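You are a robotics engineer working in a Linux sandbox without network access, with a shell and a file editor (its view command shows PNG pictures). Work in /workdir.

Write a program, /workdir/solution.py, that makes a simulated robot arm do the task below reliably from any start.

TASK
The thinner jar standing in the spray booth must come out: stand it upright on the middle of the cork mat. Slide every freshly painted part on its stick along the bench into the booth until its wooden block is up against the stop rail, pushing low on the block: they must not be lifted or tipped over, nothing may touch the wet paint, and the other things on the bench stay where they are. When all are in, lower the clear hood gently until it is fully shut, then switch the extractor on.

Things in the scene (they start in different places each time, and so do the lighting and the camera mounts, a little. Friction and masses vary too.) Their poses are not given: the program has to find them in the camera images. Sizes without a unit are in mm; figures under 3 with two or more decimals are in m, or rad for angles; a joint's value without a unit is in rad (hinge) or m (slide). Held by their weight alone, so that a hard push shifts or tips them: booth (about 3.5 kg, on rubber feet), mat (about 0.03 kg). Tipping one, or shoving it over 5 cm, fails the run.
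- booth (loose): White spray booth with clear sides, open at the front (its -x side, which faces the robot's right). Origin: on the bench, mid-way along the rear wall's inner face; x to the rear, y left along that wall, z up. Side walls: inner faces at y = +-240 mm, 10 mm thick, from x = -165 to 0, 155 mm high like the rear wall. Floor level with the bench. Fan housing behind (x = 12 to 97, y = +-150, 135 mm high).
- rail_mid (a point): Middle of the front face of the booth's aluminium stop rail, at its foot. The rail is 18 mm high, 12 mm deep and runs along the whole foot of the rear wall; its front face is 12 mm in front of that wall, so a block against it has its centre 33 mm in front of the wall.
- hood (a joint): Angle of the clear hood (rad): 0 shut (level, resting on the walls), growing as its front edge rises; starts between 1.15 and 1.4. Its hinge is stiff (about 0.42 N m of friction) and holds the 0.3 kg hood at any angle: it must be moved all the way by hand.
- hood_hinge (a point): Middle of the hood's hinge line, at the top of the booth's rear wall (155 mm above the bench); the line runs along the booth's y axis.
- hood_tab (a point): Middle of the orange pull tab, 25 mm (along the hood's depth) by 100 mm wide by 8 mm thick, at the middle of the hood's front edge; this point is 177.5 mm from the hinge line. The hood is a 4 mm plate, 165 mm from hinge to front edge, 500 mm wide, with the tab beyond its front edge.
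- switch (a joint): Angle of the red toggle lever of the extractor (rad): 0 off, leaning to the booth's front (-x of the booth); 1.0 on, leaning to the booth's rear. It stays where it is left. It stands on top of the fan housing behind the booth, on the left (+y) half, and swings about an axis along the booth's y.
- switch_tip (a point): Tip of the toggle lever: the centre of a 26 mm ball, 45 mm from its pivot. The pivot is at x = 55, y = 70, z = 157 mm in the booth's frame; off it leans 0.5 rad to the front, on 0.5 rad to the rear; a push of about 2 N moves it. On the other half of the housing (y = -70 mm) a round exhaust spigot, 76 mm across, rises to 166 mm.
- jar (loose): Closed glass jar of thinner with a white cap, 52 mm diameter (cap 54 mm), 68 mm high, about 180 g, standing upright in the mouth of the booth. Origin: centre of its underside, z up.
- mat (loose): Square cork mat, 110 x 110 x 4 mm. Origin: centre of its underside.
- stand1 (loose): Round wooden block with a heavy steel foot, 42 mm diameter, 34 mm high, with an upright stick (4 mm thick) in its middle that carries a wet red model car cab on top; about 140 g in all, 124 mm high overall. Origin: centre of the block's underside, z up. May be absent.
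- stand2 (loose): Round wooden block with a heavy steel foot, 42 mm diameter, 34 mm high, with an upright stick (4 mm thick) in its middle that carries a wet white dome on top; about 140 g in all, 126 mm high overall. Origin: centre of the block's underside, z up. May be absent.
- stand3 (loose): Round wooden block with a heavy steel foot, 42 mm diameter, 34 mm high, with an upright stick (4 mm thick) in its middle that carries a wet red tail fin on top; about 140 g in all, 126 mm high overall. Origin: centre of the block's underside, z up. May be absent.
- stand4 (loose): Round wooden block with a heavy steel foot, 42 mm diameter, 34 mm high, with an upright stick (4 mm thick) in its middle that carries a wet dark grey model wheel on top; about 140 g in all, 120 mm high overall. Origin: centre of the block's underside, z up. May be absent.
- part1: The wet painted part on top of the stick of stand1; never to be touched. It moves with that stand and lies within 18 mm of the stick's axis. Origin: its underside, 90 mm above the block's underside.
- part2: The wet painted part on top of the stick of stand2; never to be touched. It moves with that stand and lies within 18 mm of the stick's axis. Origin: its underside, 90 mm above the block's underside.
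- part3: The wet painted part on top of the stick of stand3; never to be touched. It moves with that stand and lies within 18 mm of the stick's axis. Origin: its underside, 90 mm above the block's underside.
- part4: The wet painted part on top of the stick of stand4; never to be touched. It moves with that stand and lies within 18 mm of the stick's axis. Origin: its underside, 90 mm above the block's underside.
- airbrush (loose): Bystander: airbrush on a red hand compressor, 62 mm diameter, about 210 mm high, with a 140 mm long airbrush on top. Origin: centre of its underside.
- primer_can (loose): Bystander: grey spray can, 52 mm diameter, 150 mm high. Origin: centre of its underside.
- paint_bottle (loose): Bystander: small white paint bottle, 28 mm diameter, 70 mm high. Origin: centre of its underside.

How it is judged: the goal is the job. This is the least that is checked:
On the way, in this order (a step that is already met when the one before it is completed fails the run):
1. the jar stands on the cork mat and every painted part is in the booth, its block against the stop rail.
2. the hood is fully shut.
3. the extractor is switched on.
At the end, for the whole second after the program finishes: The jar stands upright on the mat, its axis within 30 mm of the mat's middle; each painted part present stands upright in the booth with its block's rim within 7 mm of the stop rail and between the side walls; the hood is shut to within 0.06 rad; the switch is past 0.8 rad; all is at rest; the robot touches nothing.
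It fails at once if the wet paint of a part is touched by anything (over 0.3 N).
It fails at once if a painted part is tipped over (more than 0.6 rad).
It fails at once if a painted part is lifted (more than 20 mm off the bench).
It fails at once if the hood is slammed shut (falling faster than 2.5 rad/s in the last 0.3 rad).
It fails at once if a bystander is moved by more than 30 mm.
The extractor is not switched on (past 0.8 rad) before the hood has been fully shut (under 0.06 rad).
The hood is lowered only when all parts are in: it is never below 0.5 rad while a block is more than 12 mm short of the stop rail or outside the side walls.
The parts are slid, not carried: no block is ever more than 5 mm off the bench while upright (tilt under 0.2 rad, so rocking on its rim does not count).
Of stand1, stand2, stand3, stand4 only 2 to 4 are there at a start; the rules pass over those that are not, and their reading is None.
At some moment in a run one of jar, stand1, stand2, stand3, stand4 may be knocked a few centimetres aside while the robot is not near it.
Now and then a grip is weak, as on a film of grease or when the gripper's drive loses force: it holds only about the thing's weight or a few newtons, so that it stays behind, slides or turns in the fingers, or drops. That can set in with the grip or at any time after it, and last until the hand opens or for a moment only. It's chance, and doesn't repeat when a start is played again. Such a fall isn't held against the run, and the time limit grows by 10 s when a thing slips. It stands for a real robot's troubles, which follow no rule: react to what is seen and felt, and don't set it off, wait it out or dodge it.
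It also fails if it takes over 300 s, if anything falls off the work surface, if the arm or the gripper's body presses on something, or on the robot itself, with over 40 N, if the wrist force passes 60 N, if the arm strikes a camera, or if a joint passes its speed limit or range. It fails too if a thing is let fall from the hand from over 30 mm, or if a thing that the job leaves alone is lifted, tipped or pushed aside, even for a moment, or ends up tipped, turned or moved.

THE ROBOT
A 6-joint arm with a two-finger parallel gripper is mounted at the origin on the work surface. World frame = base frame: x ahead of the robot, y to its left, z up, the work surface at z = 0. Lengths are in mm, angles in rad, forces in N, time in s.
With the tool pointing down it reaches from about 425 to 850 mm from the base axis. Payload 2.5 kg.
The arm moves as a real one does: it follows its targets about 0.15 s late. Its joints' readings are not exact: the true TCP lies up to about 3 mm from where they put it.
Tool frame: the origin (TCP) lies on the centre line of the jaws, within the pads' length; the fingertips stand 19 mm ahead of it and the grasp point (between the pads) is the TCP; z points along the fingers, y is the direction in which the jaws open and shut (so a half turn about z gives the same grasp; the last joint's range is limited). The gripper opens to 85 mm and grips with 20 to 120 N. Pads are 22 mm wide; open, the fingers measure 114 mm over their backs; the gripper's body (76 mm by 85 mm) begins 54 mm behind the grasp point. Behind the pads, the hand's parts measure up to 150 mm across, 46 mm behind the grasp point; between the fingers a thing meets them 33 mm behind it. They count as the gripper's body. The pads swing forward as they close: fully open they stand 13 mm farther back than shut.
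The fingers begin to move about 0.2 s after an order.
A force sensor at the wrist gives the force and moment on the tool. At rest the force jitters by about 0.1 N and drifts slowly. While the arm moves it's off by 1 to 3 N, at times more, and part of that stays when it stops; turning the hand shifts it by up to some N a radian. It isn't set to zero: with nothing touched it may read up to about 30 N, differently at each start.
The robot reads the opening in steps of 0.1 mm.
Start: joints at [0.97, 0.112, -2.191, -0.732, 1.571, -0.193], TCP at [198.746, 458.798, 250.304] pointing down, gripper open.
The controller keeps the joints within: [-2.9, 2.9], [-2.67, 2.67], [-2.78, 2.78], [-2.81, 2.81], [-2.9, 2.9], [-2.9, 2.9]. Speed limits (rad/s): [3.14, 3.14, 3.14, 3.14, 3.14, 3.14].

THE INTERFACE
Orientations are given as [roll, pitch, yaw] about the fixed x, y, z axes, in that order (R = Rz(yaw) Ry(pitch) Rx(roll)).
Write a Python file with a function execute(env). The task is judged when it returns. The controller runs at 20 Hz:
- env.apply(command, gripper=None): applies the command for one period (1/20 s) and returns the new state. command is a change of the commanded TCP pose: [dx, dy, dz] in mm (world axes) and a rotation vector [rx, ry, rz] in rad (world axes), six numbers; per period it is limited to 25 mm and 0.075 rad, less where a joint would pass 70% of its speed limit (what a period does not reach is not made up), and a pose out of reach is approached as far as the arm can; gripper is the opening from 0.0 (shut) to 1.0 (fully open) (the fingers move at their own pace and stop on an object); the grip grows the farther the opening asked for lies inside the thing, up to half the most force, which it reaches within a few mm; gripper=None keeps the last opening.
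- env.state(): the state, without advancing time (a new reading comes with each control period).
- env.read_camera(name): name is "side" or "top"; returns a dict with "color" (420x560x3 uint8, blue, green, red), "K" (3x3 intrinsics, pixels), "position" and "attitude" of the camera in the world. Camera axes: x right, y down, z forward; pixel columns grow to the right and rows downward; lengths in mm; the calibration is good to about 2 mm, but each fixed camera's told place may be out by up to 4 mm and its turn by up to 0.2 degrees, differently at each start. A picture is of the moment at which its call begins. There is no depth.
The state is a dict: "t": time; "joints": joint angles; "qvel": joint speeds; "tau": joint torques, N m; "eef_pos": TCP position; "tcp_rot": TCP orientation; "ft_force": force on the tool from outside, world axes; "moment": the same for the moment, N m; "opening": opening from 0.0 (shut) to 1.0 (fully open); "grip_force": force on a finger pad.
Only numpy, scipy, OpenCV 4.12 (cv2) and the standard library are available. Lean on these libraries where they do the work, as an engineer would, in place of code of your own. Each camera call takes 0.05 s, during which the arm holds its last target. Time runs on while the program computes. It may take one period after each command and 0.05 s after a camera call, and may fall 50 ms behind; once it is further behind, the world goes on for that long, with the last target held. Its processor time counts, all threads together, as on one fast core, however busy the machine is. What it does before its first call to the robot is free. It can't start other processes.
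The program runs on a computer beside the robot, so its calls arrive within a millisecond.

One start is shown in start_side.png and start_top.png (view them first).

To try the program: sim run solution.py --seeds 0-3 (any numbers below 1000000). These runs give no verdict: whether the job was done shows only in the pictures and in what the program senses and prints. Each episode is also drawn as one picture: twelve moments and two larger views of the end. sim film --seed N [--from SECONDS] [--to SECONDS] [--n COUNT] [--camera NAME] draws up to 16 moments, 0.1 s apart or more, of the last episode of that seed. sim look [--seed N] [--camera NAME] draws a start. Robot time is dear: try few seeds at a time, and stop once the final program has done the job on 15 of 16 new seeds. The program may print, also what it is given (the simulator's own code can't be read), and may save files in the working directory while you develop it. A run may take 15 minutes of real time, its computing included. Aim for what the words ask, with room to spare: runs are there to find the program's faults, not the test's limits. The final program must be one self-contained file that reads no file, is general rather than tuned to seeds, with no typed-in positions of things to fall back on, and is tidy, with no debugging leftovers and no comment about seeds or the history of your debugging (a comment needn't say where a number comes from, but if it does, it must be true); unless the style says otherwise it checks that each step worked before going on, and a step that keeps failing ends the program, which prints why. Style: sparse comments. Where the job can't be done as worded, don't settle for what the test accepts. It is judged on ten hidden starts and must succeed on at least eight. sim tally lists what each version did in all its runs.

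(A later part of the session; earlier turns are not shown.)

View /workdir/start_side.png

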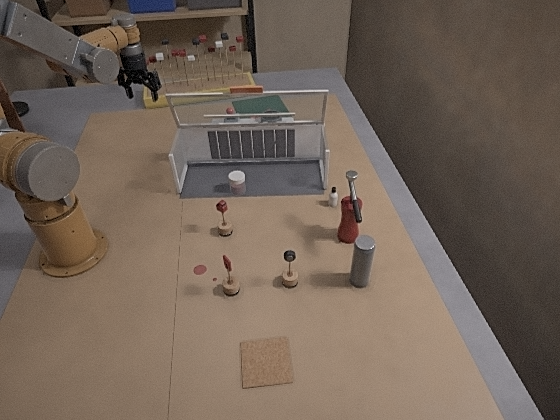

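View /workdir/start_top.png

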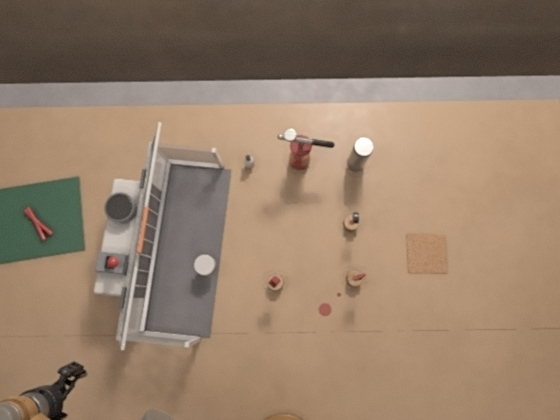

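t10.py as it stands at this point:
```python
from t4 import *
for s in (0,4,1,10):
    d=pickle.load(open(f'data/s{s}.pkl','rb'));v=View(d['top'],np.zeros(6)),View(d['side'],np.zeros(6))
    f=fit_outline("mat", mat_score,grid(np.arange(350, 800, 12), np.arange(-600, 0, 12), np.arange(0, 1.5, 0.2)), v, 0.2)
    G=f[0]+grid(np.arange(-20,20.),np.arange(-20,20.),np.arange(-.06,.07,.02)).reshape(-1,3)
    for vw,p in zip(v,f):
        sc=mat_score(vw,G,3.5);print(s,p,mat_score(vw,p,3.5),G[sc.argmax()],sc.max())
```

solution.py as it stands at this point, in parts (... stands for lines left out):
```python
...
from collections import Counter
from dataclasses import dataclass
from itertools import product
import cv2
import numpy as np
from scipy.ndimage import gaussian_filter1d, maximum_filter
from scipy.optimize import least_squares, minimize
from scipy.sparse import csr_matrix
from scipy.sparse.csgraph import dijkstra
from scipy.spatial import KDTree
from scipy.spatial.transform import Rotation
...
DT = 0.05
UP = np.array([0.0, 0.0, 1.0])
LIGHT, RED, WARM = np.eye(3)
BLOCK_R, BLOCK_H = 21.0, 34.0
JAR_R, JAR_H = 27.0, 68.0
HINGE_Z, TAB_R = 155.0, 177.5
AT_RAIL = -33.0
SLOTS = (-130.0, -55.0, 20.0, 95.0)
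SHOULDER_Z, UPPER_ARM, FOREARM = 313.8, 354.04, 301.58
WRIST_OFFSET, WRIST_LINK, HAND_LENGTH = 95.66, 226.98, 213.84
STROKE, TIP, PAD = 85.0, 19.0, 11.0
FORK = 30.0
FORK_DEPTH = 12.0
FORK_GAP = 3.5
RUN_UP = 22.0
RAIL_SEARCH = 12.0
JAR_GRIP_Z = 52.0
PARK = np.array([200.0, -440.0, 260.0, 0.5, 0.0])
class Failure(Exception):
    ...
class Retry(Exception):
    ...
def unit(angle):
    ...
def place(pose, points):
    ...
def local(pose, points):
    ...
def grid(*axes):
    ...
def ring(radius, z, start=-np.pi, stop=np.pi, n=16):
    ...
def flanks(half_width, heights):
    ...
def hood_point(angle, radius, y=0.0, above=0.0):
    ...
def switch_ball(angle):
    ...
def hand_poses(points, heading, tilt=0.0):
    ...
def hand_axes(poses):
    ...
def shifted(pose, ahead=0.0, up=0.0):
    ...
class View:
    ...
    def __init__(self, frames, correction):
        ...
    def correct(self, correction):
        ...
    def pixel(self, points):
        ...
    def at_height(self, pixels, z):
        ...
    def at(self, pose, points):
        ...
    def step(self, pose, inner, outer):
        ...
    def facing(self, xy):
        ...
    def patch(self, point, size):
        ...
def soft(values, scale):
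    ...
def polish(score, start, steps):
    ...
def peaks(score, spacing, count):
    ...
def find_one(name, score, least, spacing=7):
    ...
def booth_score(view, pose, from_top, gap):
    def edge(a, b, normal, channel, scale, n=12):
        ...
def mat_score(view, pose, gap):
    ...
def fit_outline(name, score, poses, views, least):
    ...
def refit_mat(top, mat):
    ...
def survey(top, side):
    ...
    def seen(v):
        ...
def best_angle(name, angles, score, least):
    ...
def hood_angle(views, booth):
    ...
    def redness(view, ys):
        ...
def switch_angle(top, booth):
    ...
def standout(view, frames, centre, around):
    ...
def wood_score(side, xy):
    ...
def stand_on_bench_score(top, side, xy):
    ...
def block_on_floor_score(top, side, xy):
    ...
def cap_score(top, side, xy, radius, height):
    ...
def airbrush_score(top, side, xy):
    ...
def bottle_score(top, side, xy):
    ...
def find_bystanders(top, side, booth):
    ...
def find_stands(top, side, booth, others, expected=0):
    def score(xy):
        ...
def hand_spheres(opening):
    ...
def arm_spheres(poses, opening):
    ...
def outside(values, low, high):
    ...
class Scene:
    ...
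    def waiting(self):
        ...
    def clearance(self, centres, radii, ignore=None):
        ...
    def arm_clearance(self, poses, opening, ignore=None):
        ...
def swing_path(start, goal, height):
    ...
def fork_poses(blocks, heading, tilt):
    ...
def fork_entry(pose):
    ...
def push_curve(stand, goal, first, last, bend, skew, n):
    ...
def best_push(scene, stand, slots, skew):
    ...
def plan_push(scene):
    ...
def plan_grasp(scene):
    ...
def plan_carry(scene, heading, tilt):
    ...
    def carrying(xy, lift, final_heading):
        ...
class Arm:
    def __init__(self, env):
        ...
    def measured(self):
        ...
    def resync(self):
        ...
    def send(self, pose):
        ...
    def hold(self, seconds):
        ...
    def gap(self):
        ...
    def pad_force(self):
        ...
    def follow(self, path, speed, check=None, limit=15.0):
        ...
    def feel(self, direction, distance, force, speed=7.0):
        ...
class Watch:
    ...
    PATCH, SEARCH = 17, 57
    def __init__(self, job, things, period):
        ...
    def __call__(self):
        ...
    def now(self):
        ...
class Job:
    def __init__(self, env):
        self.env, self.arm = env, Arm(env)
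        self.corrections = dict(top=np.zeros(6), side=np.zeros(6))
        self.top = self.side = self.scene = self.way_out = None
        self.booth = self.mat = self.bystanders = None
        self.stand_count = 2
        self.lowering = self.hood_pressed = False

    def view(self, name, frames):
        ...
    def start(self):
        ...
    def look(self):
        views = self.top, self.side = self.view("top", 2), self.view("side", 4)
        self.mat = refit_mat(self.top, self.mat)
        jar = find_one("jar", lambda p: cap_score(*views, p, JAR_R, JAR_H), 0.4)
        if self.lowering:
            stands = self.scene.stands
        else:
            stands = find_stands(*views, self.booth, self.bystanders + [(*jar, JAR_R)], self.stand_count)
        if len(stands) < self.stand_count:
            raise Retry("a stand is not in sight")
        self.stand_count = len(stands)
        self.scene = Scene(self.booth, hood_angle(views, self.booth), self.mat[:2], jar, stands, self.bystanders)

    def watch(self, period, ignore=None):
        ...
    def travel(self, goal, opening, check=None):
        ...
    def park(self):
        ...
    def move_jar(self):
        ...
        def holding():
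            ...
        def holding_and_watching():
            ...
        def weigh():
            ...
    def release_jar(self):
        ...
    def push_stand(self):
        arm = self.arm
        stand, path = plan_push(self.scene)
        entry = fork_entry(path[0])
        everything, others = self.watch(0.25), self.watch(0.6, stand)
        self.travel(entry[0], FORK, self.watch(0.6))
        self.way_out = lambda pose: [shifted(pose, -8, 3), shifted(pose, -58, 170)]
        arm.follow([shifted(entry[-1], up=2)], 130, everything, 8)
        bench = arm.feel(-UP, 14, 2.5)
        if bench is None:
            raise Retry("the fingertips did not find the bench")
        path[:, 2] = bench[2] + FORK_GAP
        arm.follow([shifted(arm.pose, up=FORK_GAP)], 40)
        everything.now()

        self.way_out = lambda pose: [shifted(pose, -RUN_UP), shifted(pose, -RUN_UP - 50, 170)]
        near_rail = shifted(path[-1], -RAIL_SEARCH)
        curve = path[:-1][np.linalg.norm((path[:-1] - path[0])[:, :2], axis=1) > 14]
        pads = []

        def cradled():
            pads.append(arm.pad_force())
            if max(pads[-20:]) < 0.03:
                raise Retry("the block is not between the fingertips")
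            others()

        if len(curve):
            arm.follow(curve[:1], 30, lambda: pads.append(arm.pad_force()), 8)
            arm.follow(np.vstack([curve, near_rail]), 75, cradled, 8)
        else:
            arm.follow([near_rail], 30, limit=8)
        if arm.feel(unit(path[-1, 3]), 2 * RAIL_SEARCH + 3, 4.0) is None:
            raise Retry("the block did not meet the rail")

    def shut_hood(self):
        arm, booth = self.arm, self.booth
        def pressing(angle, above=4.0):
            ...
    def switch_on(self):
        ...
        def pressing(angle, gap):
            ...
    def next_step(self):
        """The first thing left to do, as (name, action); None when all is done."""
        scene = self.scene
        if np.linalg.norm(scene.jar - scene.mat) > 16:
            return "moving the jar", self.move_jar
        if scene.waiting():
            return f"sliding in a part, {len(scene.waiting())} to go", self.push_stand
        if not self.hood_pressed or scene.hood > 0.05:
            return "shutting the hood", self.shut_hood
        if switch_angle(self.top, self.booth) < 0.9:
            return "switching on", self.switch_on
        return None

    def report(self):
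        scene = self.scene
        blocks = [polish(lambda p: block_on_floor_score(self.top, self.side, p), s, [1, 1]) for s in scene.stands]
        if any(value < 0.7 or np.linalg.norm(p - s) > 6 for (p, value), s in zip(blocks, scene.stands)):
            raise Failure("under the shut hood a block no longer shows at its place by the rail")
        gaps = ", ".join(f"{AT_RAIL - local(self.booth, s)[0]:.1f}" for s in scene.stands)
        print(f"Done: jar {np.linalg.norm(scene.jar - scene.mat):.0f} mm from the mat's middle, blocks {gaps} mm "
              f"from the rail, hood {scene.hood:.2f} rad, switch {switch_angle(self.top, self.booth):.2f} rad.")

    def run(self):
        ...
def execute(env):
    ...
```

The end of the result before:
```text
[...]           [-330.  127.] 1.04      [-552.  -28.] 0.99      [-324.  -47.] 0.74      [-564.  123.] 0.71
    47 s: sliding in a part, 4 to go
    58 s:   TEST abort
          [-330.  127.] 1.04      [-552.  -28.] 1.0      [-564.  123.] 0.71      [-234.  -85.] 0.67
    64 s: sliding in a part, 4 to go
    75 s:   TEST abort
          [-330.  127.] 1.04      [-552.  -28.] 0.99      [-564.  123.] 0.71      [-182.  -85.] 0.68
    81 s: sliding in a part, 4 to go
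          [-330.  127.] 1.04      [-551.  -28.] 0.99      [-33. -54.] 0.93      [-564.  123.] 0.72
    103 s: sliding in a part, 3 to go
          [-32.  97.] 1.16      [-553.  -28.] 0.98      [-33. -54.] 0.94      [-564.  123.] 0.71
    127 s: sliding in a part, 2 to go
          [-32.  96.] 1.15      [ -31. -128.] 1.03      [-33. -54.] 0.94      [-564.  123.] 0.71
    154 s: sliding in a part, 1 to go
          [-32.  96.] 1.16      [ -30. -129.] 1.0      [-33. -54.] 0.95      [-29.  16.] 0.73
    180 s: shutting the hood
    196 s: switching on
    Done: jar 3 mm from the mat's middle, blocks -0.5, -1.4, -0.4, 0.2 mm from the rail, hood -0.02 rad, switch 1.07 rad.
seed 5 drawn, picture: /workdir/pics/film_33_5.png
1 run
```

```bash
cd /workdir; sed -n '1,50p;150,330p' solution.py; awk 'length>120{print FILENAME": "FNR": "length}' solution.py; grep -n "DBG\|LOG\|SAVE\|seed" solution.py
```

```bash
cd /workdir; sed -n '330,665p' solution.py
```

```text
"""Spray booth: jar to the mat, painted parts to the rail, hood down, extractor on.

The program parks, looks, does the next thing the pictures call for, and looks again.
Lengths are in mm. A hand pose is (x, y, z, heading, tilt): the fingers point down, swung
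forward by tilt towards heading, with the jaws across the heading.
"""
from collections import Counter
from dataclasses import dataclass
from itertools import product

import cv2
import numpy as np
from scipy.ndimage import gaussian_filter1d, maximum_filter
from scipy.optimize import least_squares, minimize
from scipy.sparse import csr_matrix
from scipy.sparse.csgraph import dijkstra
from scipy.spatial import KDTree
from scipy.spatial.transform import Rotation

cv2.setNumThreads(1)

DT = 0.05
UP = np.array([0.0, 0.0, 1.0])
LIGHT, RED, WARM = np.eye(3)

BLOCK_R, BLOCK_H = 21.0, 34.0
JAR_R, JAR_H = 27.0, 68.0
HINGE_Z, TAB_R = 155.0, 177.5
AT_RAIL = -33.0
SLOTS = (-130.0, -55.0, 20.0, 95.0)

SHOULDER_Z, UPPER_ARM, FOREARM = 313.8, 354.04, 301.58
WRIST_OFFSET, WRIST_LINK, HAND_LENGTH = 95.66, 226.98, 213.84
STROKE, TIP, PAD = 85.0, 19.0, 11.0
FORK = 30.0
FORK_DEPTH = 12.0
FORK_GAP = 3.5
RUN_UP = 22.0
RAIL_SEARCH = 12.0
JAR_GRIP_Z = 52.0
PARK = np.array([200.0, -440.0, 260.0, 0.5, 0.0])


class Failure(Exception):
    """The job cannot go on."""


class Retry(Exception):
    """This attempt is given up; look again."""

                          for weight, channel in zip((0.4, 2, 2), cv2.split(self.image))])


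def soft(values, scale):
    return np.tanh(values / scale).mean(-1)


def polish(score, start, steps):
    fit = minimize(lambda v: -score(v), start, method="Nelder-Mead",
                   options=dict(initial_simplex=np.vstack([start, start + np.diag(steps)]), xatol=0.05, fatol=1e-3))
    return fit.x, -fit.fun


def peaks(score, spacing, count):
    """The best local maxima of score over the bench, best first, as (position, score)."""
    spots = grid(np.arange(310.0, 860, spacing), np.arange(-570.0, 420, spacing))
    values = score(spots)
    best = values == maximum_filter(values, int(45 / spacing))
    found = [polish(score, p, [2, 2]) for p in spots[best][np.argsort(-values[best])[:count]]]
    return sorted(found, key=lambda f: -f[1])


def find_one(name, score, least, spacing=7):
    position, value = peaks(score, spacing, 3)[0]
    if value < least:
        raise Retry(f"no upright {name} is in sight")
    return position


def booth_score(view, pose, from_top, gap):
    def edge(a, b, normal, channel, scale, n=12):
        line, off = np.linspace(a, b, n), gap * np.array(normal)
        return soft(view.step(pose, line + off, line - off) @ channel, scale)

    # The grey floor's front and sides, then the rail and the fan housing, or the filter panel.
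    # Colour is blurred more than brightness, so it serves only for the coarse fit.
    terms = [2 * edge([-190, -225, 0], [-190, 225, 0], [-1, 0, 0], WARM if gap > 5 else LIGHT, 0.3, 24)]
    terms += [edge([-150, s * 240, 0], [-25, s * 240, 0], [0, s, 0], LIGHT, 0.6) for s in (-1, 1)]
    if from_top:
        terms += [edge([-12, -225, 18], [-12, 225, 18], [1, 0, 0], LIGHT, 0.6),
                  edge([97, -20, 135], [97, 30, 135], [1, 0, 0], WARM, 0.3) / 2]
        terms += [edge([40, s * 150, 135], [90, s * 150, 135], [0, s, 0], WARM, 0.3) / 2 for s in (-1, 1)]
    else:
        terms += [edge([-2, s * 150, 40], [-2, s * 150, 125], [0, s, 0], LIGHT, 0.6) / 2 for s in (-1, 1)]
        terms += [edge([-2, -140, 138], [-2, 140, 138], [0, 0, 1], LIGHT, 0.6)]
    return sum(terms)


def mat_score(view, pose, gap):
    along, quarters = np.linspace(-45, 45, 8), [[0, 0, k * np.pi / 2] for k in range(4)]
    inner, outer = (place(quarters, [[55 + d, y, 3] for y in along]).reshape(-1, 3) for d in (-gap, gap))
    return soft(view.step(pose, inner, outer) @ (RED + WARM), 0.15)


def fit_outline(name, score, poses, views, least):
    """A flat thing's pose as each camera sees it; score(view, pose, gap) rates its outline."""
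    poses = poses.reshape(-1, 3)
    pose = poses[np.argmax(score(views[0], poses, 11))]
    pose = polish(lambda p: score(views[0], p, 9), pose, [3, 3, 0.02])[0]
    nearby = grid(np.arange(-16, 17, 2), np.arange(-20, 21, 2), [-0.02, 0, 0.02]).reshape(-1, 3)
    fits = []
    for view in views:
        pose = pose + nearby[np.argmax(score(view, pose + nearby, 3.5))]
        pose, value = polish(lambda p: score(view, p, 3.5), pose, [1, 1, 0.01])
        if value < least:
            raise Failure(f"the {name} was not found")
        fits.append(pose)
    return fits


def refit_mat(top, mat):
    shifts = np.arange(-48, 49, 8)
    return fit_outline("mat", mat_score, mat + grid(shifts, shifts, [-0.2, 0, 0.2]), [top], 0.15)[0]


def survey(top, side):
    """Booth, mat, and the smallest camera corrections that make both views agree on them."""
    views = top, side
    booths = fit_outline("booth", lambda view, pose, gap: booth_score(view, pose, view is top, gap),
                         grid(np.arange(400, 740, 12), np.arange(180, 500, 12), np.arange(1.15, 2, 0.04)), views, 1.0)
    mats = fit_outline("mat", mat_score,
                       grid(np.arange(350, 800, 12), np.arange(-600, 0, 12), np.arange(0, 1.5, 0.2)), views, 0.2)
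    corners = np.array([[-190, -240, 0], [-190, 240, 0], [-20, -240, 0], [-20, 240, 0]])
    marks = [view.pixel(np.vstack([place(booth, corners), place(mat, [[0, 0, 3]] * 2)]))
             for view, booth, mat in zip(views, booths, mats)]
    heights = np.array([0, 0, 0, 0, 3, 3])
    spread = np.array([2, 2, 2, 0.0018, 0.0018, 0.0018])

    def seen(v):
        for view, correction in zip(views, v.reshape(2, 6) * spread):
            view.correct(correction)
        return np.array([view.at_height(pixels, heights) for view, pixels in zip(views, marks)])

    v = least_squares(lambda v: np.r_[v, np.diff(seen(v), axis=0).ravel() / 1.5], np.zeros(12)).x
    points = seen(v)[0]
    booth = least_squares(lambda p: (place(p, corners) - points[:4]).ravel(), booths[0]).x
    return booth, mats[0], v.reshape(2, 6) * spread


def best_angle(name, angles, score, least):
    if score.max() < least:
        raise Retry(f"the {name} is not in sight")
    near = abs(angles - angles[np.argmax(score)]) < 0.3
    return np.average(angles, weights=near * np.maximum(score - 0.75 * score.max(), 0))


def hood_angle(views, booth):
    angles = np.arange(-0.2, 1.7, 0.005)
    radii = TAB_R + np.array([-6, -1, 4, 9])[:, None]

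    def redness(view, ys):
        points = hood_point(angles[:, None, None], radii, np.array(ys, float))
        return (view.at(booth, points.reshape(-1, 3)) @ RED).reshape(len(angles), -1).mean(1)

    score = sum(redness(v, [-40, -20, 0, 20, 40]) - redness(v, [-70, -60, 60, 70]) for v in views)
    return best_angle("hood's tab", angles, score, 0.1)


def switch_angle(top, booth):
    angles = np.arange(-0.4, 1.5, 0.01)
    points = switch_ball(angles)[:, None] + np.vstack([ring(5, 0), ring(10, 0)])
    score = (top.at(booth, points.reshape(-1, 3)) @ RED).reshape(len(angles), -1).mean(1)
    return best_angle("switch", angles, score, 0.22)


def standout(view, frames, centre, around):
    """How much the colour at centre differs from nearly all of its surroundings."""
    step = view.at(frames, centre).mean(-2, keepdims=True) - view.at(frames, around)
    size = np.sort(np.linalg.norm(step * [0.5, 2, 2], axis=-1), -1)
    return soft(size[..., :len(around) // 2], 0.6)


def wood_score(side, xy):
    wood = side.at(side.facing(xy), np.vstack([ring(13, BLOCK_H, -2.2, 2.2, 6), ring(BLOCK_R, 21, -1, 1, 6)]))
    return soft(np.maximum(wood @ WARM - 0.12, 0), 0.1) * (wood @ RED < 0.42).mean(-1)


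def stand_on_bench_score(top, side, xy):
    """Wood hardly shows on the bench paper, so the painted part, the stick and the foot count too."""
    above, aside = top.facing(xy), side.facing(xy)
    stick = np.outer(range(56, 88, 6), UP)
    left, right = (side.step(aside, stick, stick + [0, y, 0]) for y in (-6, 6))
    foot = ring(BLOCK_R, 3.5, -1, 1, 7)
    block = np.mean([
        soft(top.step(above, ring(18, BLOCK_H), ring(24, BLOCK_H)) @ (LIGHT + WARM), 0.2),
        soft(side.step(aside, flanks(18, [15, 22, 29]), flanks(24, [15, 22, 29])) @ WARM, 0.2),
        soft(side.step(aside, foot + 11 * UP, foot) @ LIGHT, 0.6),
        soft(side.step(aside, ring(26, 0, -1, 1, 7), foot) @ LIGHT, 0.6),
        soft(np.sqrt(np.maximum(left * right @ [1, 4, 4], 0)), 0.5)], 0)
    halo = np.vstack([flanks(28, [85, 105, 125]), flanks(10, [150])])
    part_above = standout(top, above, ring(4, 108, n=4), ring(28, 108, n=12))
    part_aside = standout(side, aside, flanks(3, [100, 112]), halo)
    return np.sqrt(np.maximum(block, 0) * part_above) * (1 + part_aside / 2)


def block_on_floor_score(top, side, xy):
    """The outline of a block on the booth's dark floor."""
    above, aside = top.facing(xy), side.facing(xy)
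    front, back = (-2.2, 2.2), (1.3, 2 * np.pi - 1.3)
    from_top = [top.step(above, ring(a, BLOCK_H, *front), ring(b, BLOCK_H, *front)) for a, b in ((18, 24), (12, 2))]
    from_side = [side.step(aside, ring(17, BLOCK_H, *back), ring(25, BLOCK_H, *back)),
                 side.step(aside, flanks(18, [15, 22, 29]), flanks(24, [15, 22, 29])),
                 side.step(aside, ring(BLOCK_R, 12, -1, 1), ring(BLOCK_R, 4, -1, 1))]
    return sum(soft(s @ LIGHT, 0.5) for s in from_top) + sum(soft(s @ (LIGHT + WARM), 1) for s in from_side)


def cap_score(top, side, xy, radius, height):
    """A pale, even, round top."""
    score = 1.0
    for view, arc in ((top, (-np.pi, np.pi)), (side, (1.2, 2 * np.pi - 1.2))):
        frames = view.facing(xy)
        face = view.at(frames, np.vstack([ring(radius - 6, height, n=8), ring(8, height, n=4)]))
        step = view.step(frames, ring(radius - 3.5, height, *arc), ring(radius + 3.5, height, *arc))
        even = np.exp(-np.linalg.norm(face.std(-2) * [2, 6, 6], axis=-1))
        score = score * even * np.maximum(soft(step @ (LIGHT - 2 * WARM), 0.5), 0)
    return np.sqrt(score)


def airbrush_score(top, side, xy):
    above, aside = top.facing(xy), side.facing(xy)
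    heights = [20, 50, 80, 110]
solution.py: 379: 124
solution.py: 397: 127
```

```text
    heights = [20, 50, 80, 110]
    return (soft(top.step(above, ring(24, 10, -1.5, 1.5, 8), ring(38, 0, -1.5, 1.5, 8)) @ RED, 0.3)
            + soft(top.step(above, flanks(22, heights), flanks(42, heights)) @ RED, 0.3)
            + soft(side.step(aside, flanks(18, heights), flanks(42, heights)) @ RED, 0.3)) / 3


def bottle_score(top, side, xy):
    """A small dark cap above a pale shoulder."""
    above, aside = top.facing(xy), side.facing(xy)
    around = np.sort(top.step(above, ring(13, 58, n=8), ring(2, 66, n=8)) @ LIGHT, -1)[..., :4]
    below = side.step(aside, ring(12, 44, -0.8, 0.8, 4), ring(6, 62, -0.8, 0.8, 4)) @ LIGHT
    pale = top.step(above, ring(25, 10, -2.2, 2.2, 8), ring(10, 48, -1.6, 1.6, 8)) @ WARM
    return np.prod(np.maximum([soft(around, 0.3), soft(below, 0.5), soft(pale, 0.1)], 0), 0)


def find_bystanders(top, side, booth):
    """Upright cylinders (x, y, radius, bottom, top) that enclose them."""
    can = find_one("primer can", lambda p: cap_score(top, side, p, 26, 150), 0.15)
    brush = find_one("airbrush", lambda p: airbrush_score(top, side, p), 0.3)
    found = [(*can, 27, 0, 150), (*brush, 33, 0, 160), (*brush, 80, 155, 215)]
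    known = [can, brush] + find_stands(top, side, booth, found)
    bottles = [(*p, 16, 0, 70) for p, value in peaks(lambda p: bottle_score(top, side, p), 5, 3)
               if value > 0.25 and min(np.linalg.norm(p - k) for k in known) > 60]
    return found + bottles[:1]


def find_stands(top, side, booth, others, expected=0):
    def score(xy):
        depth = local(booth, xy)[0]
        on_floor = (depth > -205) * block_on_floor_score(top, side, xy) / 3
        return (depth < -20) * wood_score(side, xy) * np.maximum(stand_on_bench_score(top, side, xy), on_floor)

    found = []
    for position, value in peaks(score, 5, 9):
        apart = (all(np.linalg.norm(position - p) > 38 for p in found)
                 and all(np.linalg.norm(position - other[:2]) > other[2] + 20 for other in others))
        if apart and value > (0.33 if len(found) < expected else 0.45):
            if local(booth, position)[0] > -140:
                position = polish(lambda p: block_on_floor_score(top, side, p), position, [2, 2])[0]
            found.append(position)
    return found[:4]


# ---------------------------------------------------------------- clearance and planning

def hand_spheres(opening):
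    half = opening / 2
    back = 13 * (opening / STROKE) ** 3
    quarter = [(5, half + 6, 12 - back, 7), (5, half + 7, -4 - back, 9), (7, half + 12, -24 - back, 13),
               (5, 44 + 0.18 * opening, -46, 16), (5, 58, -72, 14), (8, 20, -46, 13), (18, 23, -72, 21), (18, 23, -100, 21)]
    spheres = [(sx * x, sy * y, z, r) for x, y, z, r in quarter for sx in (-1, 1) for sy in (-1, 1)]
    return np.array(spheres + [(0, 0, -z, 42) for z in (125, 155, 185, 215, 235)], float)


def arm_spheres(poses, opening):
    """Centres and radii of spheres that cover the hand and the lower arm, and which poses are in reach."""
    axes, hand = hand_axes(poses), hand_spheres(opening)
    wrist = poses[..., :3] - HAND_LENGTH * axes[..., 2]
    swing = (np.arctan2(wrist[..., 1], wrist[..., 0])
             - np.arcsin(WRIST_OFFSET / np.maximum(np.hypot(wrist[..., 0], wrist[..., 1]), WRIST_OFFSET)))
    across = unit(swing + np.pi / 2)
    link = np.cross(axes[..., 2], across)
    link /= np.linalg.norm(link, axis=-1, keepdims=True)
    knuckle = wrist - WRIST_LINK * link
    span = knuckle - WRIST_OFFSET * across - SHOULDER_Z * UP
    d = np.linalg.norm(span, axis=-1, keepdims=True)
    along = (UPPER_ARM ** 2 - FOREARM ** 2 + d ** 2) / (2 * d)
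    elbow = SHOULDER_Z * UP + (along * span + np.sqrt(np.maximum(UPPER_ARM ** 2 - along ** 2, 0)) * np.cross(span, across)) / d
    roll = np.arctan2((axes[..., 0] * across).sum(-1), (axes[..., 0] * link).sum(-1))
    off_base = np.linalg.norm(span[..., :2], axis=-1) > 128
    reachable = off_base & (d[..., 0] > 142) & (d[..., 0] < 645) & (abs(roll) < 2.75)
    base = SHOULDER_Z * UP + span
    arm = ([wrist - s * link for s in (35, 70, 105, 140, 175)] + [knuckle - s * across for s in (-8, 30, 70, 110)]
           + [base + s * (elbow - base) for s in (0.2, 0.4, 0.6, 0.8, 1)])
    centres = poses[..., None, :3] + hand[:, :3] @ np.swapaxes(axes, -1, -2)
    radii = np.r_[hand[:, 3], [42] * 5, [52] * 4, [55] * 5]
    return np.concatenate([centres, np.stack(arm, -2)], -2), radii, reachable


def outside(values, low, high):
    return np.square(np.maximum(np.maximum(low - values, values - high), 0))


@dataclass
class Scene:
    booth: np.ndarray
    hood: float
    mat: np.ndarray
    jar: np.ndarray
    stands: list
    bystanders: list

    def waiting(self):
        """The stands that are not yet against the rail."""
        spots = [local(self.booth, s) for s in self.stands]
        return [s for s, (x, y) in zip(self.stands, spots) if x < AT_RAIL - 4.5 or abs(y) > 220]

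    def clearance(self, centres, radii, ignore=None):
        """The least gap between each set of spheres and the things on the bench."""
        centres = centres.astype(np.float32)
        px, py, z = np.moveaxis(centres, -1, 0)
        cylinders = list(self.bystanders)
        if ignore is not self.jar:
            cylinders.append((*self.jar, JAR_R, 0, JAR_H))
        for stand in self.stands:
            if stand is not ignore:
                cylinders += [(*stand, BLOCK_R, 0, BLOCK_H), (*stand, 18, 90, 126), (*stand, 2, 0, 90)]
        x, y = (v.astype(np.float32) for v in local(self.booth, centres))
        c, s = np.float32([np.cos(self.hood), np.sin(self.hood)])
        radial, normal = (z - HINGE_Z) * s - x * c, (z - HINGE_Z) * c + x * s
        gap = np.minimum.reduce([
            outside(x, -168, 0) + outside(abs(y), 238, 252) + outside(z, 0, 155),
            outside(x, 0, 97) + outside(y, -250, 250) + outside(z, 0, 166),
            outside(radial, 0, 167) + outside(y, -252, 252) + outside(normal, -6, 8),
            outside(radial, 0, 190) + outside(y, -50, 50) + outside(normal, -4, 6)])
        for cx, cy, r, low, high in np.float32(cylinders):
            gap = np.minimum(gap, outside(np.sqrt((px - cx) ** 2 + (py - cy) ** 2), 0, r) + outside(z, low, high))
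        return (np.sqrt(gap) - radii).min(-1)

    def arm_clearance(self, poses, opening, ignore=None):
        centres, radii, reachable = arm_spheres(poses, opening)
        return np.where(reachable, self.clearance(centres, radii, ignore), -100)


def swing_path(start, goal, height):
    """Up to height, round the base, and down."""
    ends = [np.r_[np.hypot(p[0], p[1]), np.arctan2(p[1], p[0]), max(height, p[2]), p[3:]] for p in (start, goal)]
    arc = np.linspace(*ends, 30)
    arc[:, :2] = arc[:, :1] * unit(arc[:, 1])[:, :2]
    return np.vstack([np.linspace(start, arc[0], 8), arc, np.linspace(arc[-1], goal, 8)])


def fork_poses(blocks, heading, tilt):
    """Hand poses that cradle blocks at these places between the fingertips, just off the bench."""
    behind = FORK_DEPTH + TIP * np.sin(tilt) + PAD * np.cos(tilt)
    height = FORK_GAP + TIP * np.cos(tilt) + PAD * np.sin(tilt)
    return hand_poses(blocks - behind * unit(heading) + height * UP, heading, tilt)


def fork_entry(pose):
    """From hovering down to just behind the block."""
    return np.linspace(shifted(pose, -RUN_UP - 50, 170), shifted(pose, -RUN_UP), 6)


def push_curve(stand, goal, first, last, bend, skew, n):
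    """Block positions and fork headings along a cubic curve that ends RUN_UP short of goal, then goal itself."""
    start = np.r_[stand, 0]
    end = goal - RUN_UP * unit(last)
    reach = np.linalg.norm(end - start)
    if (end - start) @ unit(last) < 40:
        heading = np.arctan2(goal[1] - start[1], goal[0] - start[0])
        return np.vstack([np.tile(start, (n, 1)), goal]), np.full(n + 1, heading)
    a, b, c, d = start, start + bend * reach * unit(first), end - 0.3 * reach * unit(last), end
    t = np.linspace(0, 1, n)[:, None]
    points = (1 - t) ** 3 * a + 3 * t * (1 - t) ** 2 * b + 3 * t ** 2 * (1 - t) * c + t ** 3 * d
    slope = (1 - t) ** 2 * (b - a) + 2 * t * (1 - t) * (c - b) + t ** 2 * (d - c)
    headings = np.unwrap(np.arctan2(slope[:, 1], slope[:, 0])) + skew * (1 - t[:, 0] ** 4)
    return np.vstack([points, goal]), np.r_[headings, last]


def best_push(scene, stand, slots, skew):
    """The best of many curves from stand to one of the slots along the rail, as (merit, gap, hand poses)."""
    yaw = scene.booth[2]
    options = [(place(scene.booth, [AT_RAIL, slot, 0]), yaw + first, yaw + last, bend, tilt)
               for slot, first, last, bend, tilt
               in product(slots, np.linspace(-0.9, 0.9, 9), (0, 0.25), (0.25, 0.55), (0.6, 0.72))]
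    curves = [push_curve(stand, *option[:4], skew, 24) for option in options]
    blocks, headings = (np.array(a) for a in zip(*curves))
    poses = np.array([fork_poses(*curve, option[4]) for curve, option in zip(curves, options)])
    poses = np.concatenate([[fork_entry(p[0]) for p in poses], poses], 1)
    gap = scene.arm_clearance(poses, FORK, stand).min(1)
    if local(scene.booth, stand)[0] < -100:
        body = blocks[:, 1:-1, None] + np.outer([17, 108], UP)
        gap = np.minimum(gap, scene.clearance(body, BLOCK_R, stand).min(1) + 4)
    turning = abs(np.diff(headings)).sum(1) + abs(headings[:, -1] - yaw) + abs(skew)
    merit = np.minimum(gap, 24) + 0.1 * np.minimum(gap, 50) - 3 * turning + 12 * poses[:, 0, 4]
    k = np.argmax(merit)
    return merit[k], gap[k], fork_poses(*push_curve(stand, *options[k][:4], skew, 60), options[k][4])


def plan_push(scene):
    """The stand to slide next, nearest the rail first, and the hand poses that take it there."""
    waiting = sorted(scene.waiting(), key=lambda s: -local(scene.booth, s)[0])
    taken = [local(scene.booth, s)[1] for s in scene.stands if not any(s is w for w in waiting)]
    plans = []
    for skew, stand in product((0, 0.35, -0.35), waiting):
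        x, y = local(scene.booth, stand)
        slots = [slot for slot in SLOTS if all(abs(slot - t) > 60 for t in taken)]
        if x > -130:
            slots = np.clip(y + (AT_RAIL - x) * np.linspace(-0.6, 0.6, 7), -200, 200)
        elif skew or not slots:
            slots = np.arange(-180, 160, 30)
        plans.append((*best_push(scene, stand, slots, skew), stand))
        if plans[-1][1] > 18:
            break
    _, gap, path, stand = max(plans, key=lambda plan: plan[0])
    if gap < 3:
        raise Retry("there is no clear way to the rail")
    return stand, path


def plan_grasp(scene):
    """Hand poses from hovering down to the jar; upright with the jaws along the bench if there is room."""
    options = []
    for heading, lean, tilt in product(np.arange(-0.6, 2, 0.2), (0, 50), (0, 0.15, 0.3)):
        grasp = hand_poses(np.r_[scene.jar, JAR_GRIP_Z], heading, tilt)
        over = shifted(grasp, up=45)
        hover = over + np.r_[110 * UP - lean * unit(scene.booth[2]), 0, 0]
        path = np.vstack([np.linspace(hover, over, 8), np.linspace(over, grasp, 5)])
        gap = scene.arm_clearance(path, STROKE, scene.jar).min()
        options.append((min(gap, 22) - 3 * abs(heading) - 10 * tilt - lean / 100, gap, path))
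    _, gap, path = max(options, key=lambda option: option[0])
    if gap < 3:
        raise Retry("there is no room to grasp the jar")
    return path


def plan_carry(scene, heading, tilt):
    """Hand poses that carry the jar to the mat: low and between the parts where there is room."""
    spots = grid(np.arange(360.0, 760, 8), np.arange(-580.0, 340, 8)).reshape(-1, 2)
    tree = KDTree(spots)
    a, b = tree.query_pairs(18.5, output_type="ndarray").T
    length = np.linalg.norm(spots[a] - spots[b], axis=1)
    source, target = tree.query([scene.jar, scene.mat])[1]
    footprint = np.min([np.linalg.norm(spots - s, axis=1) for s in scene.stands], 0) - JAR_R - BLOCK_R

    def carrying(xy, lift, final_heading):
        headings = np.interp(np.linalg.norm(xy - scene.jar, axis=1), [20, 90], [heading, final_heading])
        poses = hand_poses(np.c_[xy, np.full(len(xy), JAR_GRIP_Z + lift)], headings, tilt)
        jar = poses[:, None, :3] + np.outer(np.array([10, 34, 56]) - JAR_GRIP_Z, UP)
        return poses, np.minimum(scene.arm_clearance(poses, 70, scene.jar), scene.clearance(jar, JAR_R, scene.jar))

    for lift, final_heading in product((14, 26, 160), (0.0, heading)):
        gap = carrying(spots, lift, final_heading)[1]
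        room = np.maximum(np.minimum(gap, footprint + 20), -20)
        cost = 1 + 20 * np.exp(-room / 10) + 1e4 * (gap < 0)
        graph = csr_matrix((length * (cost[a] + cost[b]), (a, b)), (len(spots),) * 2)
        towards_mat = dijkstra(graph, False, target, return_predecessors=True)[1]
        nodes = [source]
        while nodes[-1] != target:
            nodes.append(towards_mat[nodes[-1]])
        route = np.vstack([[scene.jar] * 4, spots[nodes[1:-1]], [scene.mat] * 4])
        poses, gap = carrying(gaussian_filter1d(route, 1.0, axis=0, mode="nearest"), lift, final_heading)
        if gap.min() > np.clip(min(gap[0], gap[-1]) - 2, 3, 13):
            return poses
    raise Retry("there is no clear way to the mat")


# ---------------------------------------------------------------- motion

class Arm:
    def __init__(self, env):
        self.env = env
        self.state = env.state()
        self.opening = STROKE
        self.resync()

    def measured(self):
        axes = Rotation.from_euler("xyz", self.state["tcp_rot"]).as_matrix()
        heading = np.arctan2(axes[0, 1], -axes[1, 1])
        return np.r_[self.state["eef_pos"], heading, np.arctan2(axes[:, 2] @ unit(heading), -axes[2, 2])]

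    def resync(self):
        """At rest in free air the arm stands where it was told to."""
        self.pose = self.measured()
        self.turn = Rotation.from_euler("xyz", self.state["tcp_rot"])

    def send(self, pose):
        turn = Rotation.from_matrix(hand_axes(pose))
        command = np.r_[pose[:3] - self.pose[:3], (turn * self.turn.inv()).as_rotvec()]
        self.state = self.env.apply(command, self.opening / STROKE)
        self.pose, self.turn = pose, turn

    def hold(self, seconds):
        """Stay put; returns the mean force over the last fifth of a second."""
        forces = []
        for _ in range(round(seconds / DT)):
            self.send(self.pose)
            forces.append(self.state["ft_force"])
        return np.mean(forces[-4:], 0)

    def gap(self):
        return self.state["opening"] * STROKE

    def pad_force(self):
        return self.state["grip_force"]

    def follow(self, path, speed, check=None, limit=15.0):
        """Go along path from rest to rest, calling check every period."""
        path = np.vstack([self.pose, path])
        along = np.r_[0, np.cumsum(np.linalg.norm(np.diff(path, axis=0) * [1, 1, 1, 300, 300], axis=1) + 1e-9)]
        ramp = np.hanning(10)
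        count = int(np.ceil(along[-1] / (speed * DT)))
        zero, over = self.state["ft_force"], 0
        for s in np.cumsum(np.convolve(np.full(count, along[-1] / count), ramp / ramp.sum())):
            self.send(np.array([np.interp(s, along, column) for column in path.T]))
            over = over + 1 if np.linalg.norm(self.state["ft_force"] - zero) > limit else 0
            zero = zero + 0.03 * (self.state["ft_force"] - zero)
            if over > 1:
                self.send(self.measured())
                raise Retry("the hand ran into something")
            if check:
                check()

    def feel(self, direction, distance, force, speed=7.0):
        """Creep along direction until force resists; returns the pose of the touch, or None."""
        zero = self.hold(0.4)
        step = np.r_[direction * speed * DT, 0, 0]
        for _ in range(int(distance / (speed * DT))):
            self.send(self.pose + step)
            if (zero - self.state["ft_force"]) @ direction > force:
                touch = np.r_[self.state["eef_pos"], self.pose[3:]]
                self.send(touch - 2 * step)
                return touch
        return None


class Watch:
    """Notices from above when a thing is knocked away from where it was last seen."""

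    PATCH, SEARCH = 17, 57

    def __init__(self, job, things, period):
        self.job, self.period, self.due = job, period, 0.0
        points = [np.r_[thing, 60] for thing in things]
        self.templates = [(point, job.top.patch(point, self.PATCH)) for point in points]

    def __call__(self):
        if self.job.arm.state["t"] >= self.due:
            self.now()

    def now(self):
        arm = self.job.arm
        self.due = arm.state["t"] + self.period
        view = self.job.view("top", 1)
        centres, radii, _ = arm_spheres(arm.measured(), arm.opening)
```

```bash
cd /workdir; python3 - <<'E'
s=open('solution.py').read()
def rep(a,b):
    global s
    assert s.count(a)==1,(a,s.count(a)); s=s.replace(a,b)
rep("""(5, 58, -72, 14), (8, 20, -46, 13), (18, 23, -72, 21), (18, 23, -100, 21)]""","""(5, 58, -72, 14), (8, 20, -46, 13),
               (18, 23, -72, 21), (18, 23, -100, 21)]""")
rep("""    elbow = SHOULDER_Z * UP + (along * span + np.sqrt(np.maximum(UPPER_ARM ** 2 - along ** 2, 0)) * np.cross(span, across)) / d
""","""    rise = np.sqrt(np.maximum(UPPER_ARM ** 2 - along ** 2, 0))
    elbow = SHOULDER_Z * UP + (along * span + rise * np.cross(span, across)) / d
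""")
rep("AT_RAIL = -33.0\nSLOTS = (-130.0, -55.0, 20.0, 95.0)","AT_RAIL = -33.0  # booth x of a block against the rail\nSLOTS = (-130.0, -55.0, 20.0, 95.0)  # booth y of the places to push to")
rep("FORK = 30.0\nFORK_DEPTH = 12.0\nFORK_GAP = 3.5\n","FORK = 30.0  # opening at which the fingertips cradle a block without gripping it\nFORK_DEPTH = 12.0  # from the fingertips to the cradled block's axis\nFORK_GAP = 3.5  # between the fingertips and the bench\n")
rep("        gap = np.minimum.reduce([\n","        # Side walls, rear wall with the fan housing, hood, tab.\n        gap = np.minimum.reduce([\n")
rep("def outside(values, low, high):\n",'def outside(values, low, high):\n    """Squared distance from an interval."""\n')
open('solution.py','w').write(s)
t=s.replace("product(np.arange(-0.6, 2, 0.2), (0, 50), (0, 0.15, 0.3))","product([1.4], (0, 50), (0.3,))").replace("(14, 26, 160)","(160,)").replace("        if scene.waiting():\n","        raise Failure('TEST end, jar offset %s' % (scene.jar - scene.mat))\n        if scene.waiting():\n")
open('test_tilt.py','w').write(t)
E
sim run test_tilt.py --seeds 9
```

```text
seed 9: ran (39.21 s, 2.71 s of it while the program computed)
  peaks (forces smoothed over 0.04 s; joint_speed as a share of its limit): {'wrist_N': 5.33, 'joint_speed': 0.43}
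  printed:
    8 s: moving the jar
    Stopped: TEST end, jar offset [2.82312311 4.45233359]
seed 9 drawn, picture: /workdir/pics/film_34_9.png
1 run
```

```bash
cd /workdir; md5sum solution.py; sim run solution.py --seeds 100-103 | tee v1.txt
```

```text
e5125b3a89888895d131859ab348f42c  solution.py
seed 100: ran (143.33 s, 6.28 s of it while the program computed)
  peaks (forces smoothed over 0.04 s; joint_speed as a share of its limit): {'wrist_N': 12.07, 'joint_speed': 0.43}
  printed:
    8 s: moving the jar
    9 s:   something has been knocked aside
    12 s: moving the jar
    35 s: sliding in a part, 3 to go
    58 s: sliding in a part, 2 to go
    81 s: sliding in a part, 1 to go
    109 s: shutting the hood
    126 s: switching on
    Done: jar 6 mm from the mat's middle, blocks -0.7, 0.8, 0.9 mm from the rail, hood 0.01 rad, switch 1.08 rad.
seed 101: ran (179.33 s, 7.88 s of it while the program computed)
  peaks (forces smoothed over 0.04 s; joint_speed as a share of its limit): {'wrist_N': 14.37, 'joint_speed': 0.43}
  printed:
    8 s: moving the jar
    31 s: sliding in a part, 3 to go
    33 s:   something has been knocked aside
    36 s: moving the jar
    52 s: moving the jar
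    68 s: sliding in a part, 3 to go
    92 s: sliding in a part, 2 to go
    118 s: sliding in a part, 1 to go
    147 s: shutting the hood
    162 s: switching on
    Done: jar 8 mm from the mat's middle, blocks 1.2, 1.1, 0.7 mm from the rail, hood 0.00 rad, switch 1.11 rad.
seed 102: ran (151.22 s, 6.17 s of it while the program computed)
  peaks (forces smoothed over 0.04 s; joint_speed as a share of its limit): {'wrist_N': 13.22, 'joint_speed': 0.43}
  printed:
    8 s: moving the jar
    12 s:   something has been knocked aside
    18 s: moving the jar
    42 s: sliding in a part, 3 to go
    64 s: sliding in a part, 2 to go
    92 s: sliding in a part, 1 to go
    119 s: shutting the hood
    134 s: switching on
    Done: jar 5 mm from the mat's middle, blocks 0.7, 1.8, 2.2 mm from the rail, hood 0.01 rad, switch 1.13 rad.
seed 103: ran (139.77 s, 5.33 s of it while the program computed)
  peaks (forces smoothed over 0.04 s; joint_speed as a share of its limit): {'wrist_N': 15.76, 'joint_speed': 0.43}
  printed:
    8 s: moving the jar
    32 s: sliding in a part, 3 to go
    55 s: sliding in a part, 2 to go
    80 s: sliding in a part, 1 to go
    108 s: shutting the hood
    124 s: switching on
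    Done: jar 4 mm from the mat's middle, blocks -0.8, 0.0, -1.2 mm from the rail, hood -0.02 rad, switch 1.06 rad.
seed 100 drawn, picture: /workdir/pics/film_38_100.png
seed 101 drawn, picture: /workdir/pics/film_38_101.png
seed 102 drawn, picture: /workdir/pics/film_38_102.png
seed 103 drawn, picture: /workdir/pics/film_38_103.png
4 run
```

```bash
cd /workdir; sim film --seed 101 --from 31 --to 68 --n 16 --camera side; sim tally | tail -5
```

View /workdir/pics/film_38_101.png

```text
picture: /workdir/pics/part_6_101.png
version 5, solution.py: 1 runs, on seeds 1; peak wrist force 13 N, highest fall 0 mm, largest shift of a thing to be left alone 0 mm
version 6, solution.py: 4 runs, on seeds 2-5; peak wrist force 15 N, highest fall 0 mm, largest shift of a thing to be left alone 0 mm
version 7, test_abort.py: 1 runs, on seeds 5; peak wrist force 14 N, highest fall 0 mm, largest shift of a thing to be left alone 0 mm
version 8, test_tilt.py: 1 runs, on seeds 9; peak wrist force 5 N, highest fall 0 mm, largest shift of a thing to be left alone 0 mm
version 9, solution.py as it stands: 4 runs, on seeds 100-103; peak wrist force 16 N, highest fall 0 mm, largest shift of a thing to be left alone 0 mm
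```

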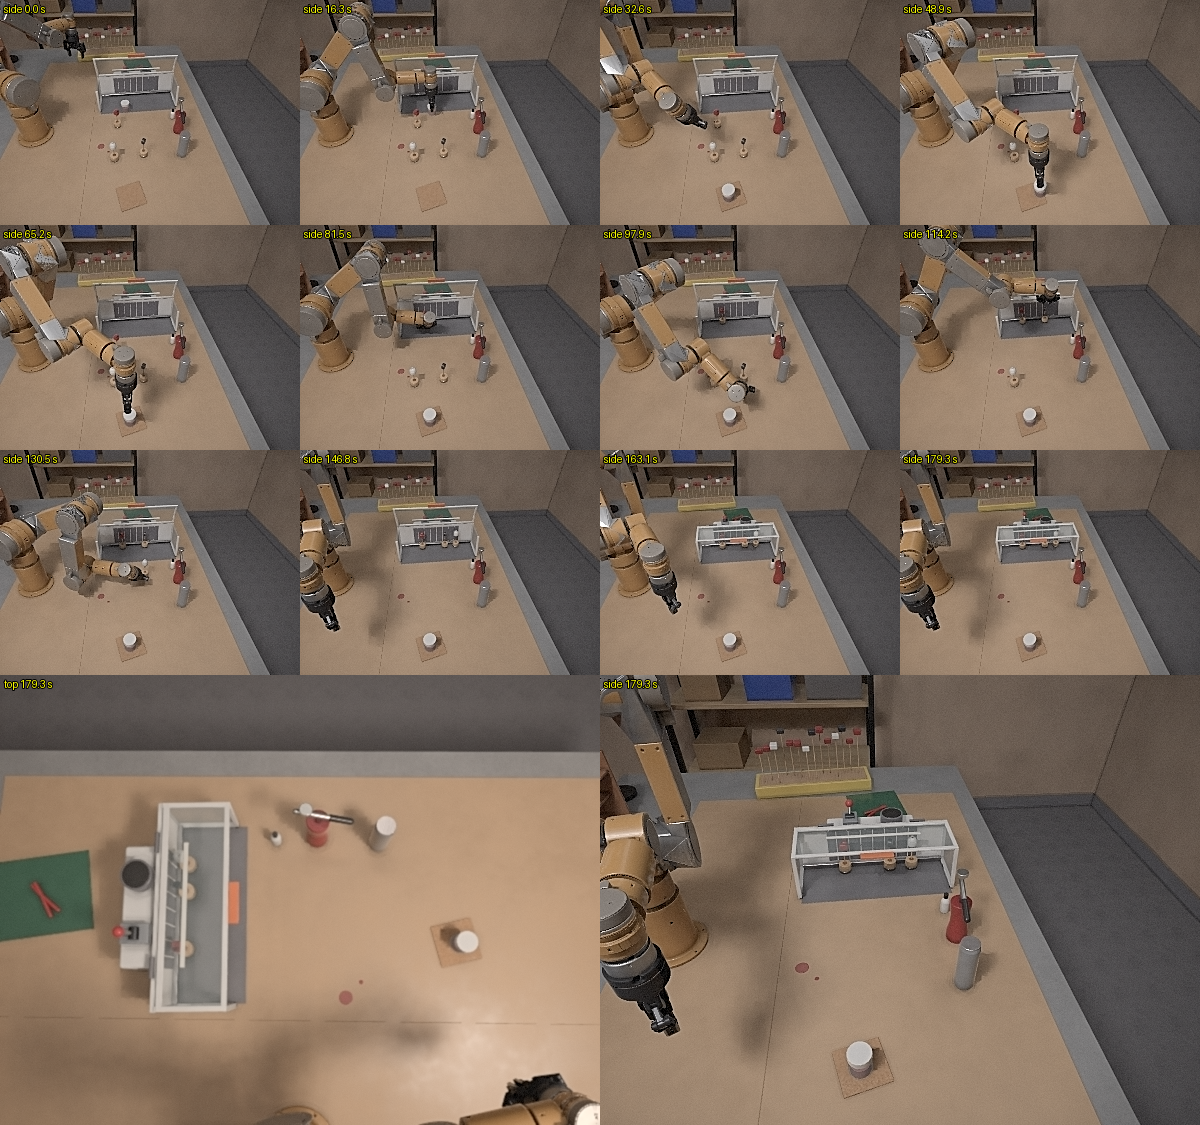

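View /workdir/pics/part_6_101.png

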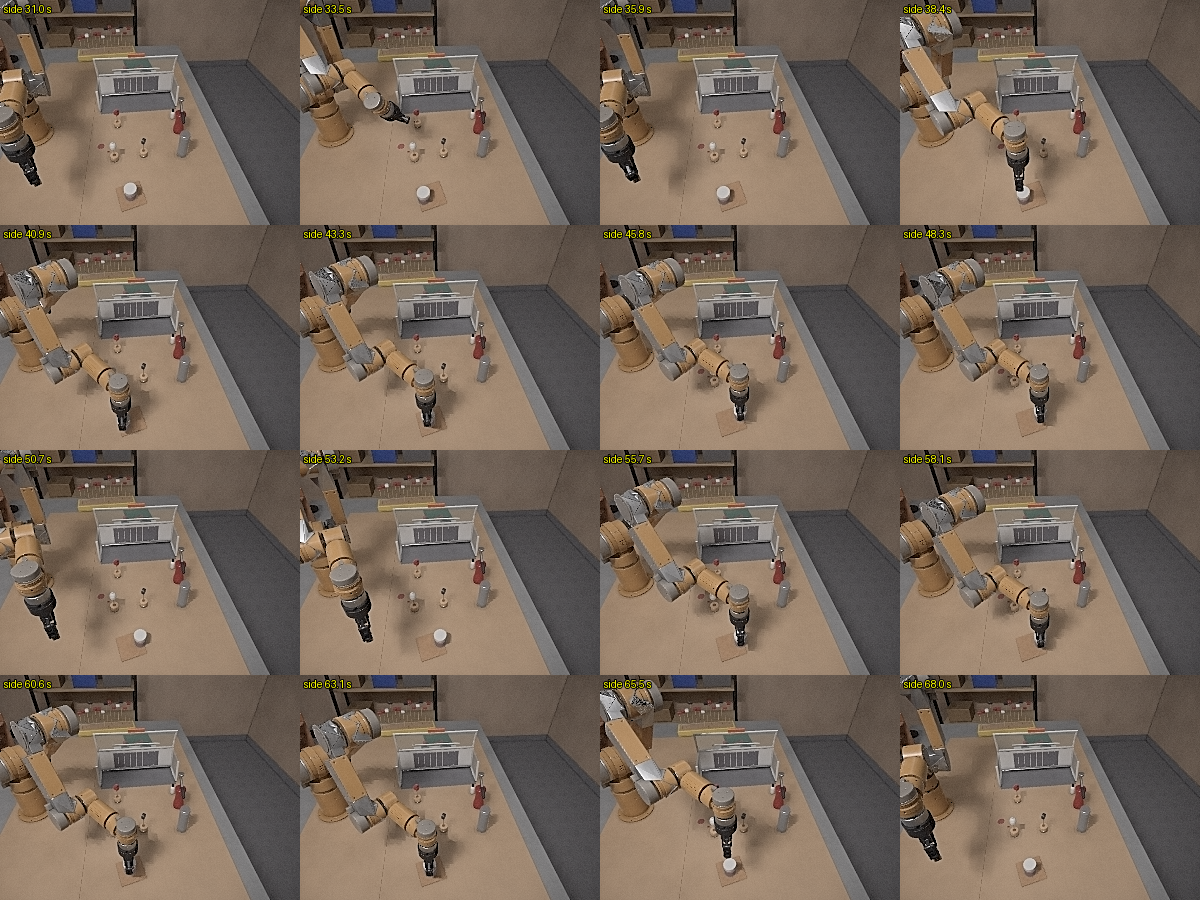

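```bash
cd /workdir; python3 - <<'E'
s=open('solution.py').read()
def rep(a,b):
    global s
    assert s.count(a)==1,(a,s.count(a)); s=s.replace(a,b)
rep("def mat_score(view, pose, gap):","def mat_score(view, pose, gap, hidden=()):")
rep("""    return soft(view.step(pose, inner, outer) @ (RED + WARM), 0.15)
""","""    step = view.step(pose, inner, outer) @ (RED + WARM)
    for spot, points in product(hidden, (inner, outer)):
        step = step * np.clip((np.linalg.norm(place(pose, points) - spot, axis=-1) - JAR_R - 8) / 4, 0, 1)
    return soft(step, 0.15)
""")
a=s.index("def refit_mat");b=s.index("def survey")
s=s[:a]+'''def refit_mat(top, mat, jar):
    """The mat's pose now, from the part of its outline that the jar does not hide."""
    hidden = top.at_height(top.pixel(np.array([[*jar, 0], [*jar, JAR_H]])), 3)
    shifts = np.arange(-48, 49, 8)
    return fit_outline("mat", lambda view, pose, gap: mat_score(view, pose, gap, hidden),
                       mat + grid(shifts, shifts, [-0.2, 0, 0.2]), [top], 0.12)[0]


'''+s[b:]
rep("""        self.mat = refit_mat(self.top, self.mat)
        jar = find_one("jar", lambda p: cap_score(*views, p, JAR_R, JAR_H), 0.4)
""","""        jar = find_one("jar", lambda p: cap_score(*views, p, JAR_R, JAR_H), 0.4)
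        self.mat = refit_mat(self.top, self.mat, jar)
""")
rep("    bystanders: list\n","    bystanders: list\n    seated: list\n")
rep("""        spots = [local(self.booth, s) for s in self.stands]
        return [s for s, (x, y) in zip(self.stands, spots) if x < AT_RAIL - 4.5 or abs(y) > 220]
""","""        return [s for s in self.stands
                if self.rail_gap(s) > 4.5 and all(np.linalg.norm(s - p) > 2 for p in self.seated)]
""")
rep("    def waiting(self):","""    def rail_gap(self, stand):
        return AT_RAIL - local(self.booth, stand)[0]

    def waiting(self):""")
rep("key=lambda s: -local(scene.booth, s)[0])","key=scene.rail_gap)")
rep("{AT_RAIL - local(self.booth, s)[0]:.1f}","{scene.rail_gap(s):.1f}")
rep("        self.stand_count = 2\n","        self.stand_count = 2\n        self.seated = []\n")
rep("""        self.scene = Scene(self.booth, hood_angle(views, self.booth), self.mat[:2], jar, stands, self.bystanders)
""","""        hood = hood_angle(views, self.booth)
        self.scene = Scene(self.booth, hood, self.mat[:2], jar, stands, self.bystanders, self.seated)
""")
rep("""            raise Retry("the block did not meet the rail")
""","""            raise Retry("the block did not meet the rail")
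        if self.scene.rail_gap(stand) < 8:
            self.seated.append(stand)  # if this push did not move it, the gap was only in the picture
""")
open('solution.py','w').write(s)
E
cat > t15.py <<'E'
import pickle
from solution import *
rng=np.random.default_rng(0);err=[]
for s in range(24):
    d=pickle.load(open(f'data/s{s}.pkl','rb'));v=View(d['top'],np.zeros(6)),View(d['side'],np.zeros(6));b,m,c=survey(*v)
    j=find_one("jar",lambda p:cap_score(*v,p,27,68),.4);m=refit_mat(v[0],m,j);base=v[0].image.copy();cap=v[0].at(np.r_[j,0],ring(5,68)).mean(0)
    for k in range(12):
        jar=m[:2]+rng.uniform(0,85)*unit(rng.uniform(0,7))[:2];M=np.zeros(base.shape[:2],np.uint8)
        cv2.fillConvexPoly(M,cv2.convexHull(v[0].pixel(np.vstack([ring(27,0),ring(27,68)])+np.r_[jar,0]).round().astype(np.int32)),1)
        A=cv2.GaussianBlur(M.astype(np.float32),(0,0),1.8)[...,None];v[0].image=base*(1-A)+A*cap
        err.append(np.linalg.norm((refit_mat(v[0],m,jar)-m)[:2]))
print(np.percentile(err,[50,95,100]))
E
OMP_NUM_THREADS=1 python3 t15.py; md5sum solution.py; sim run solution.py --seeds 101 
```

```text
[1.06380732 2.76344283 4.59524555]
e928edb1155f8fb81e3ac3ba214e1aa6  solution.py
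seed 101: ran (171.51 s, 6.91 s of it while the program computed)
  peaks (forces smoothed over 0.04 s; joint_speed as a share of its limit): {'wrist_N': 14.28, 'joint_speed': 0.43}
  printed:
    7 s: moving the jar
    16 s:   the jar is not firmly in the hand
    21 s: moving the jar
    45 s: moving the jar
    60 s: sliding in a part, 3 to go
    84 s: sliding in a part, 2 to go
    111 s: sliding in a part, 1 to go
    139 s: shutting the hood
    155 s: switching on
    Done: jar 5 mm from the mat's middle, blocks 1.1, 1.5, 0.6 mm from the rail, hood 0.00 rad, switch 1.11 rad.
seed 101 drawn, picture: /workdir/pics/film_39_101.png
1 run
```

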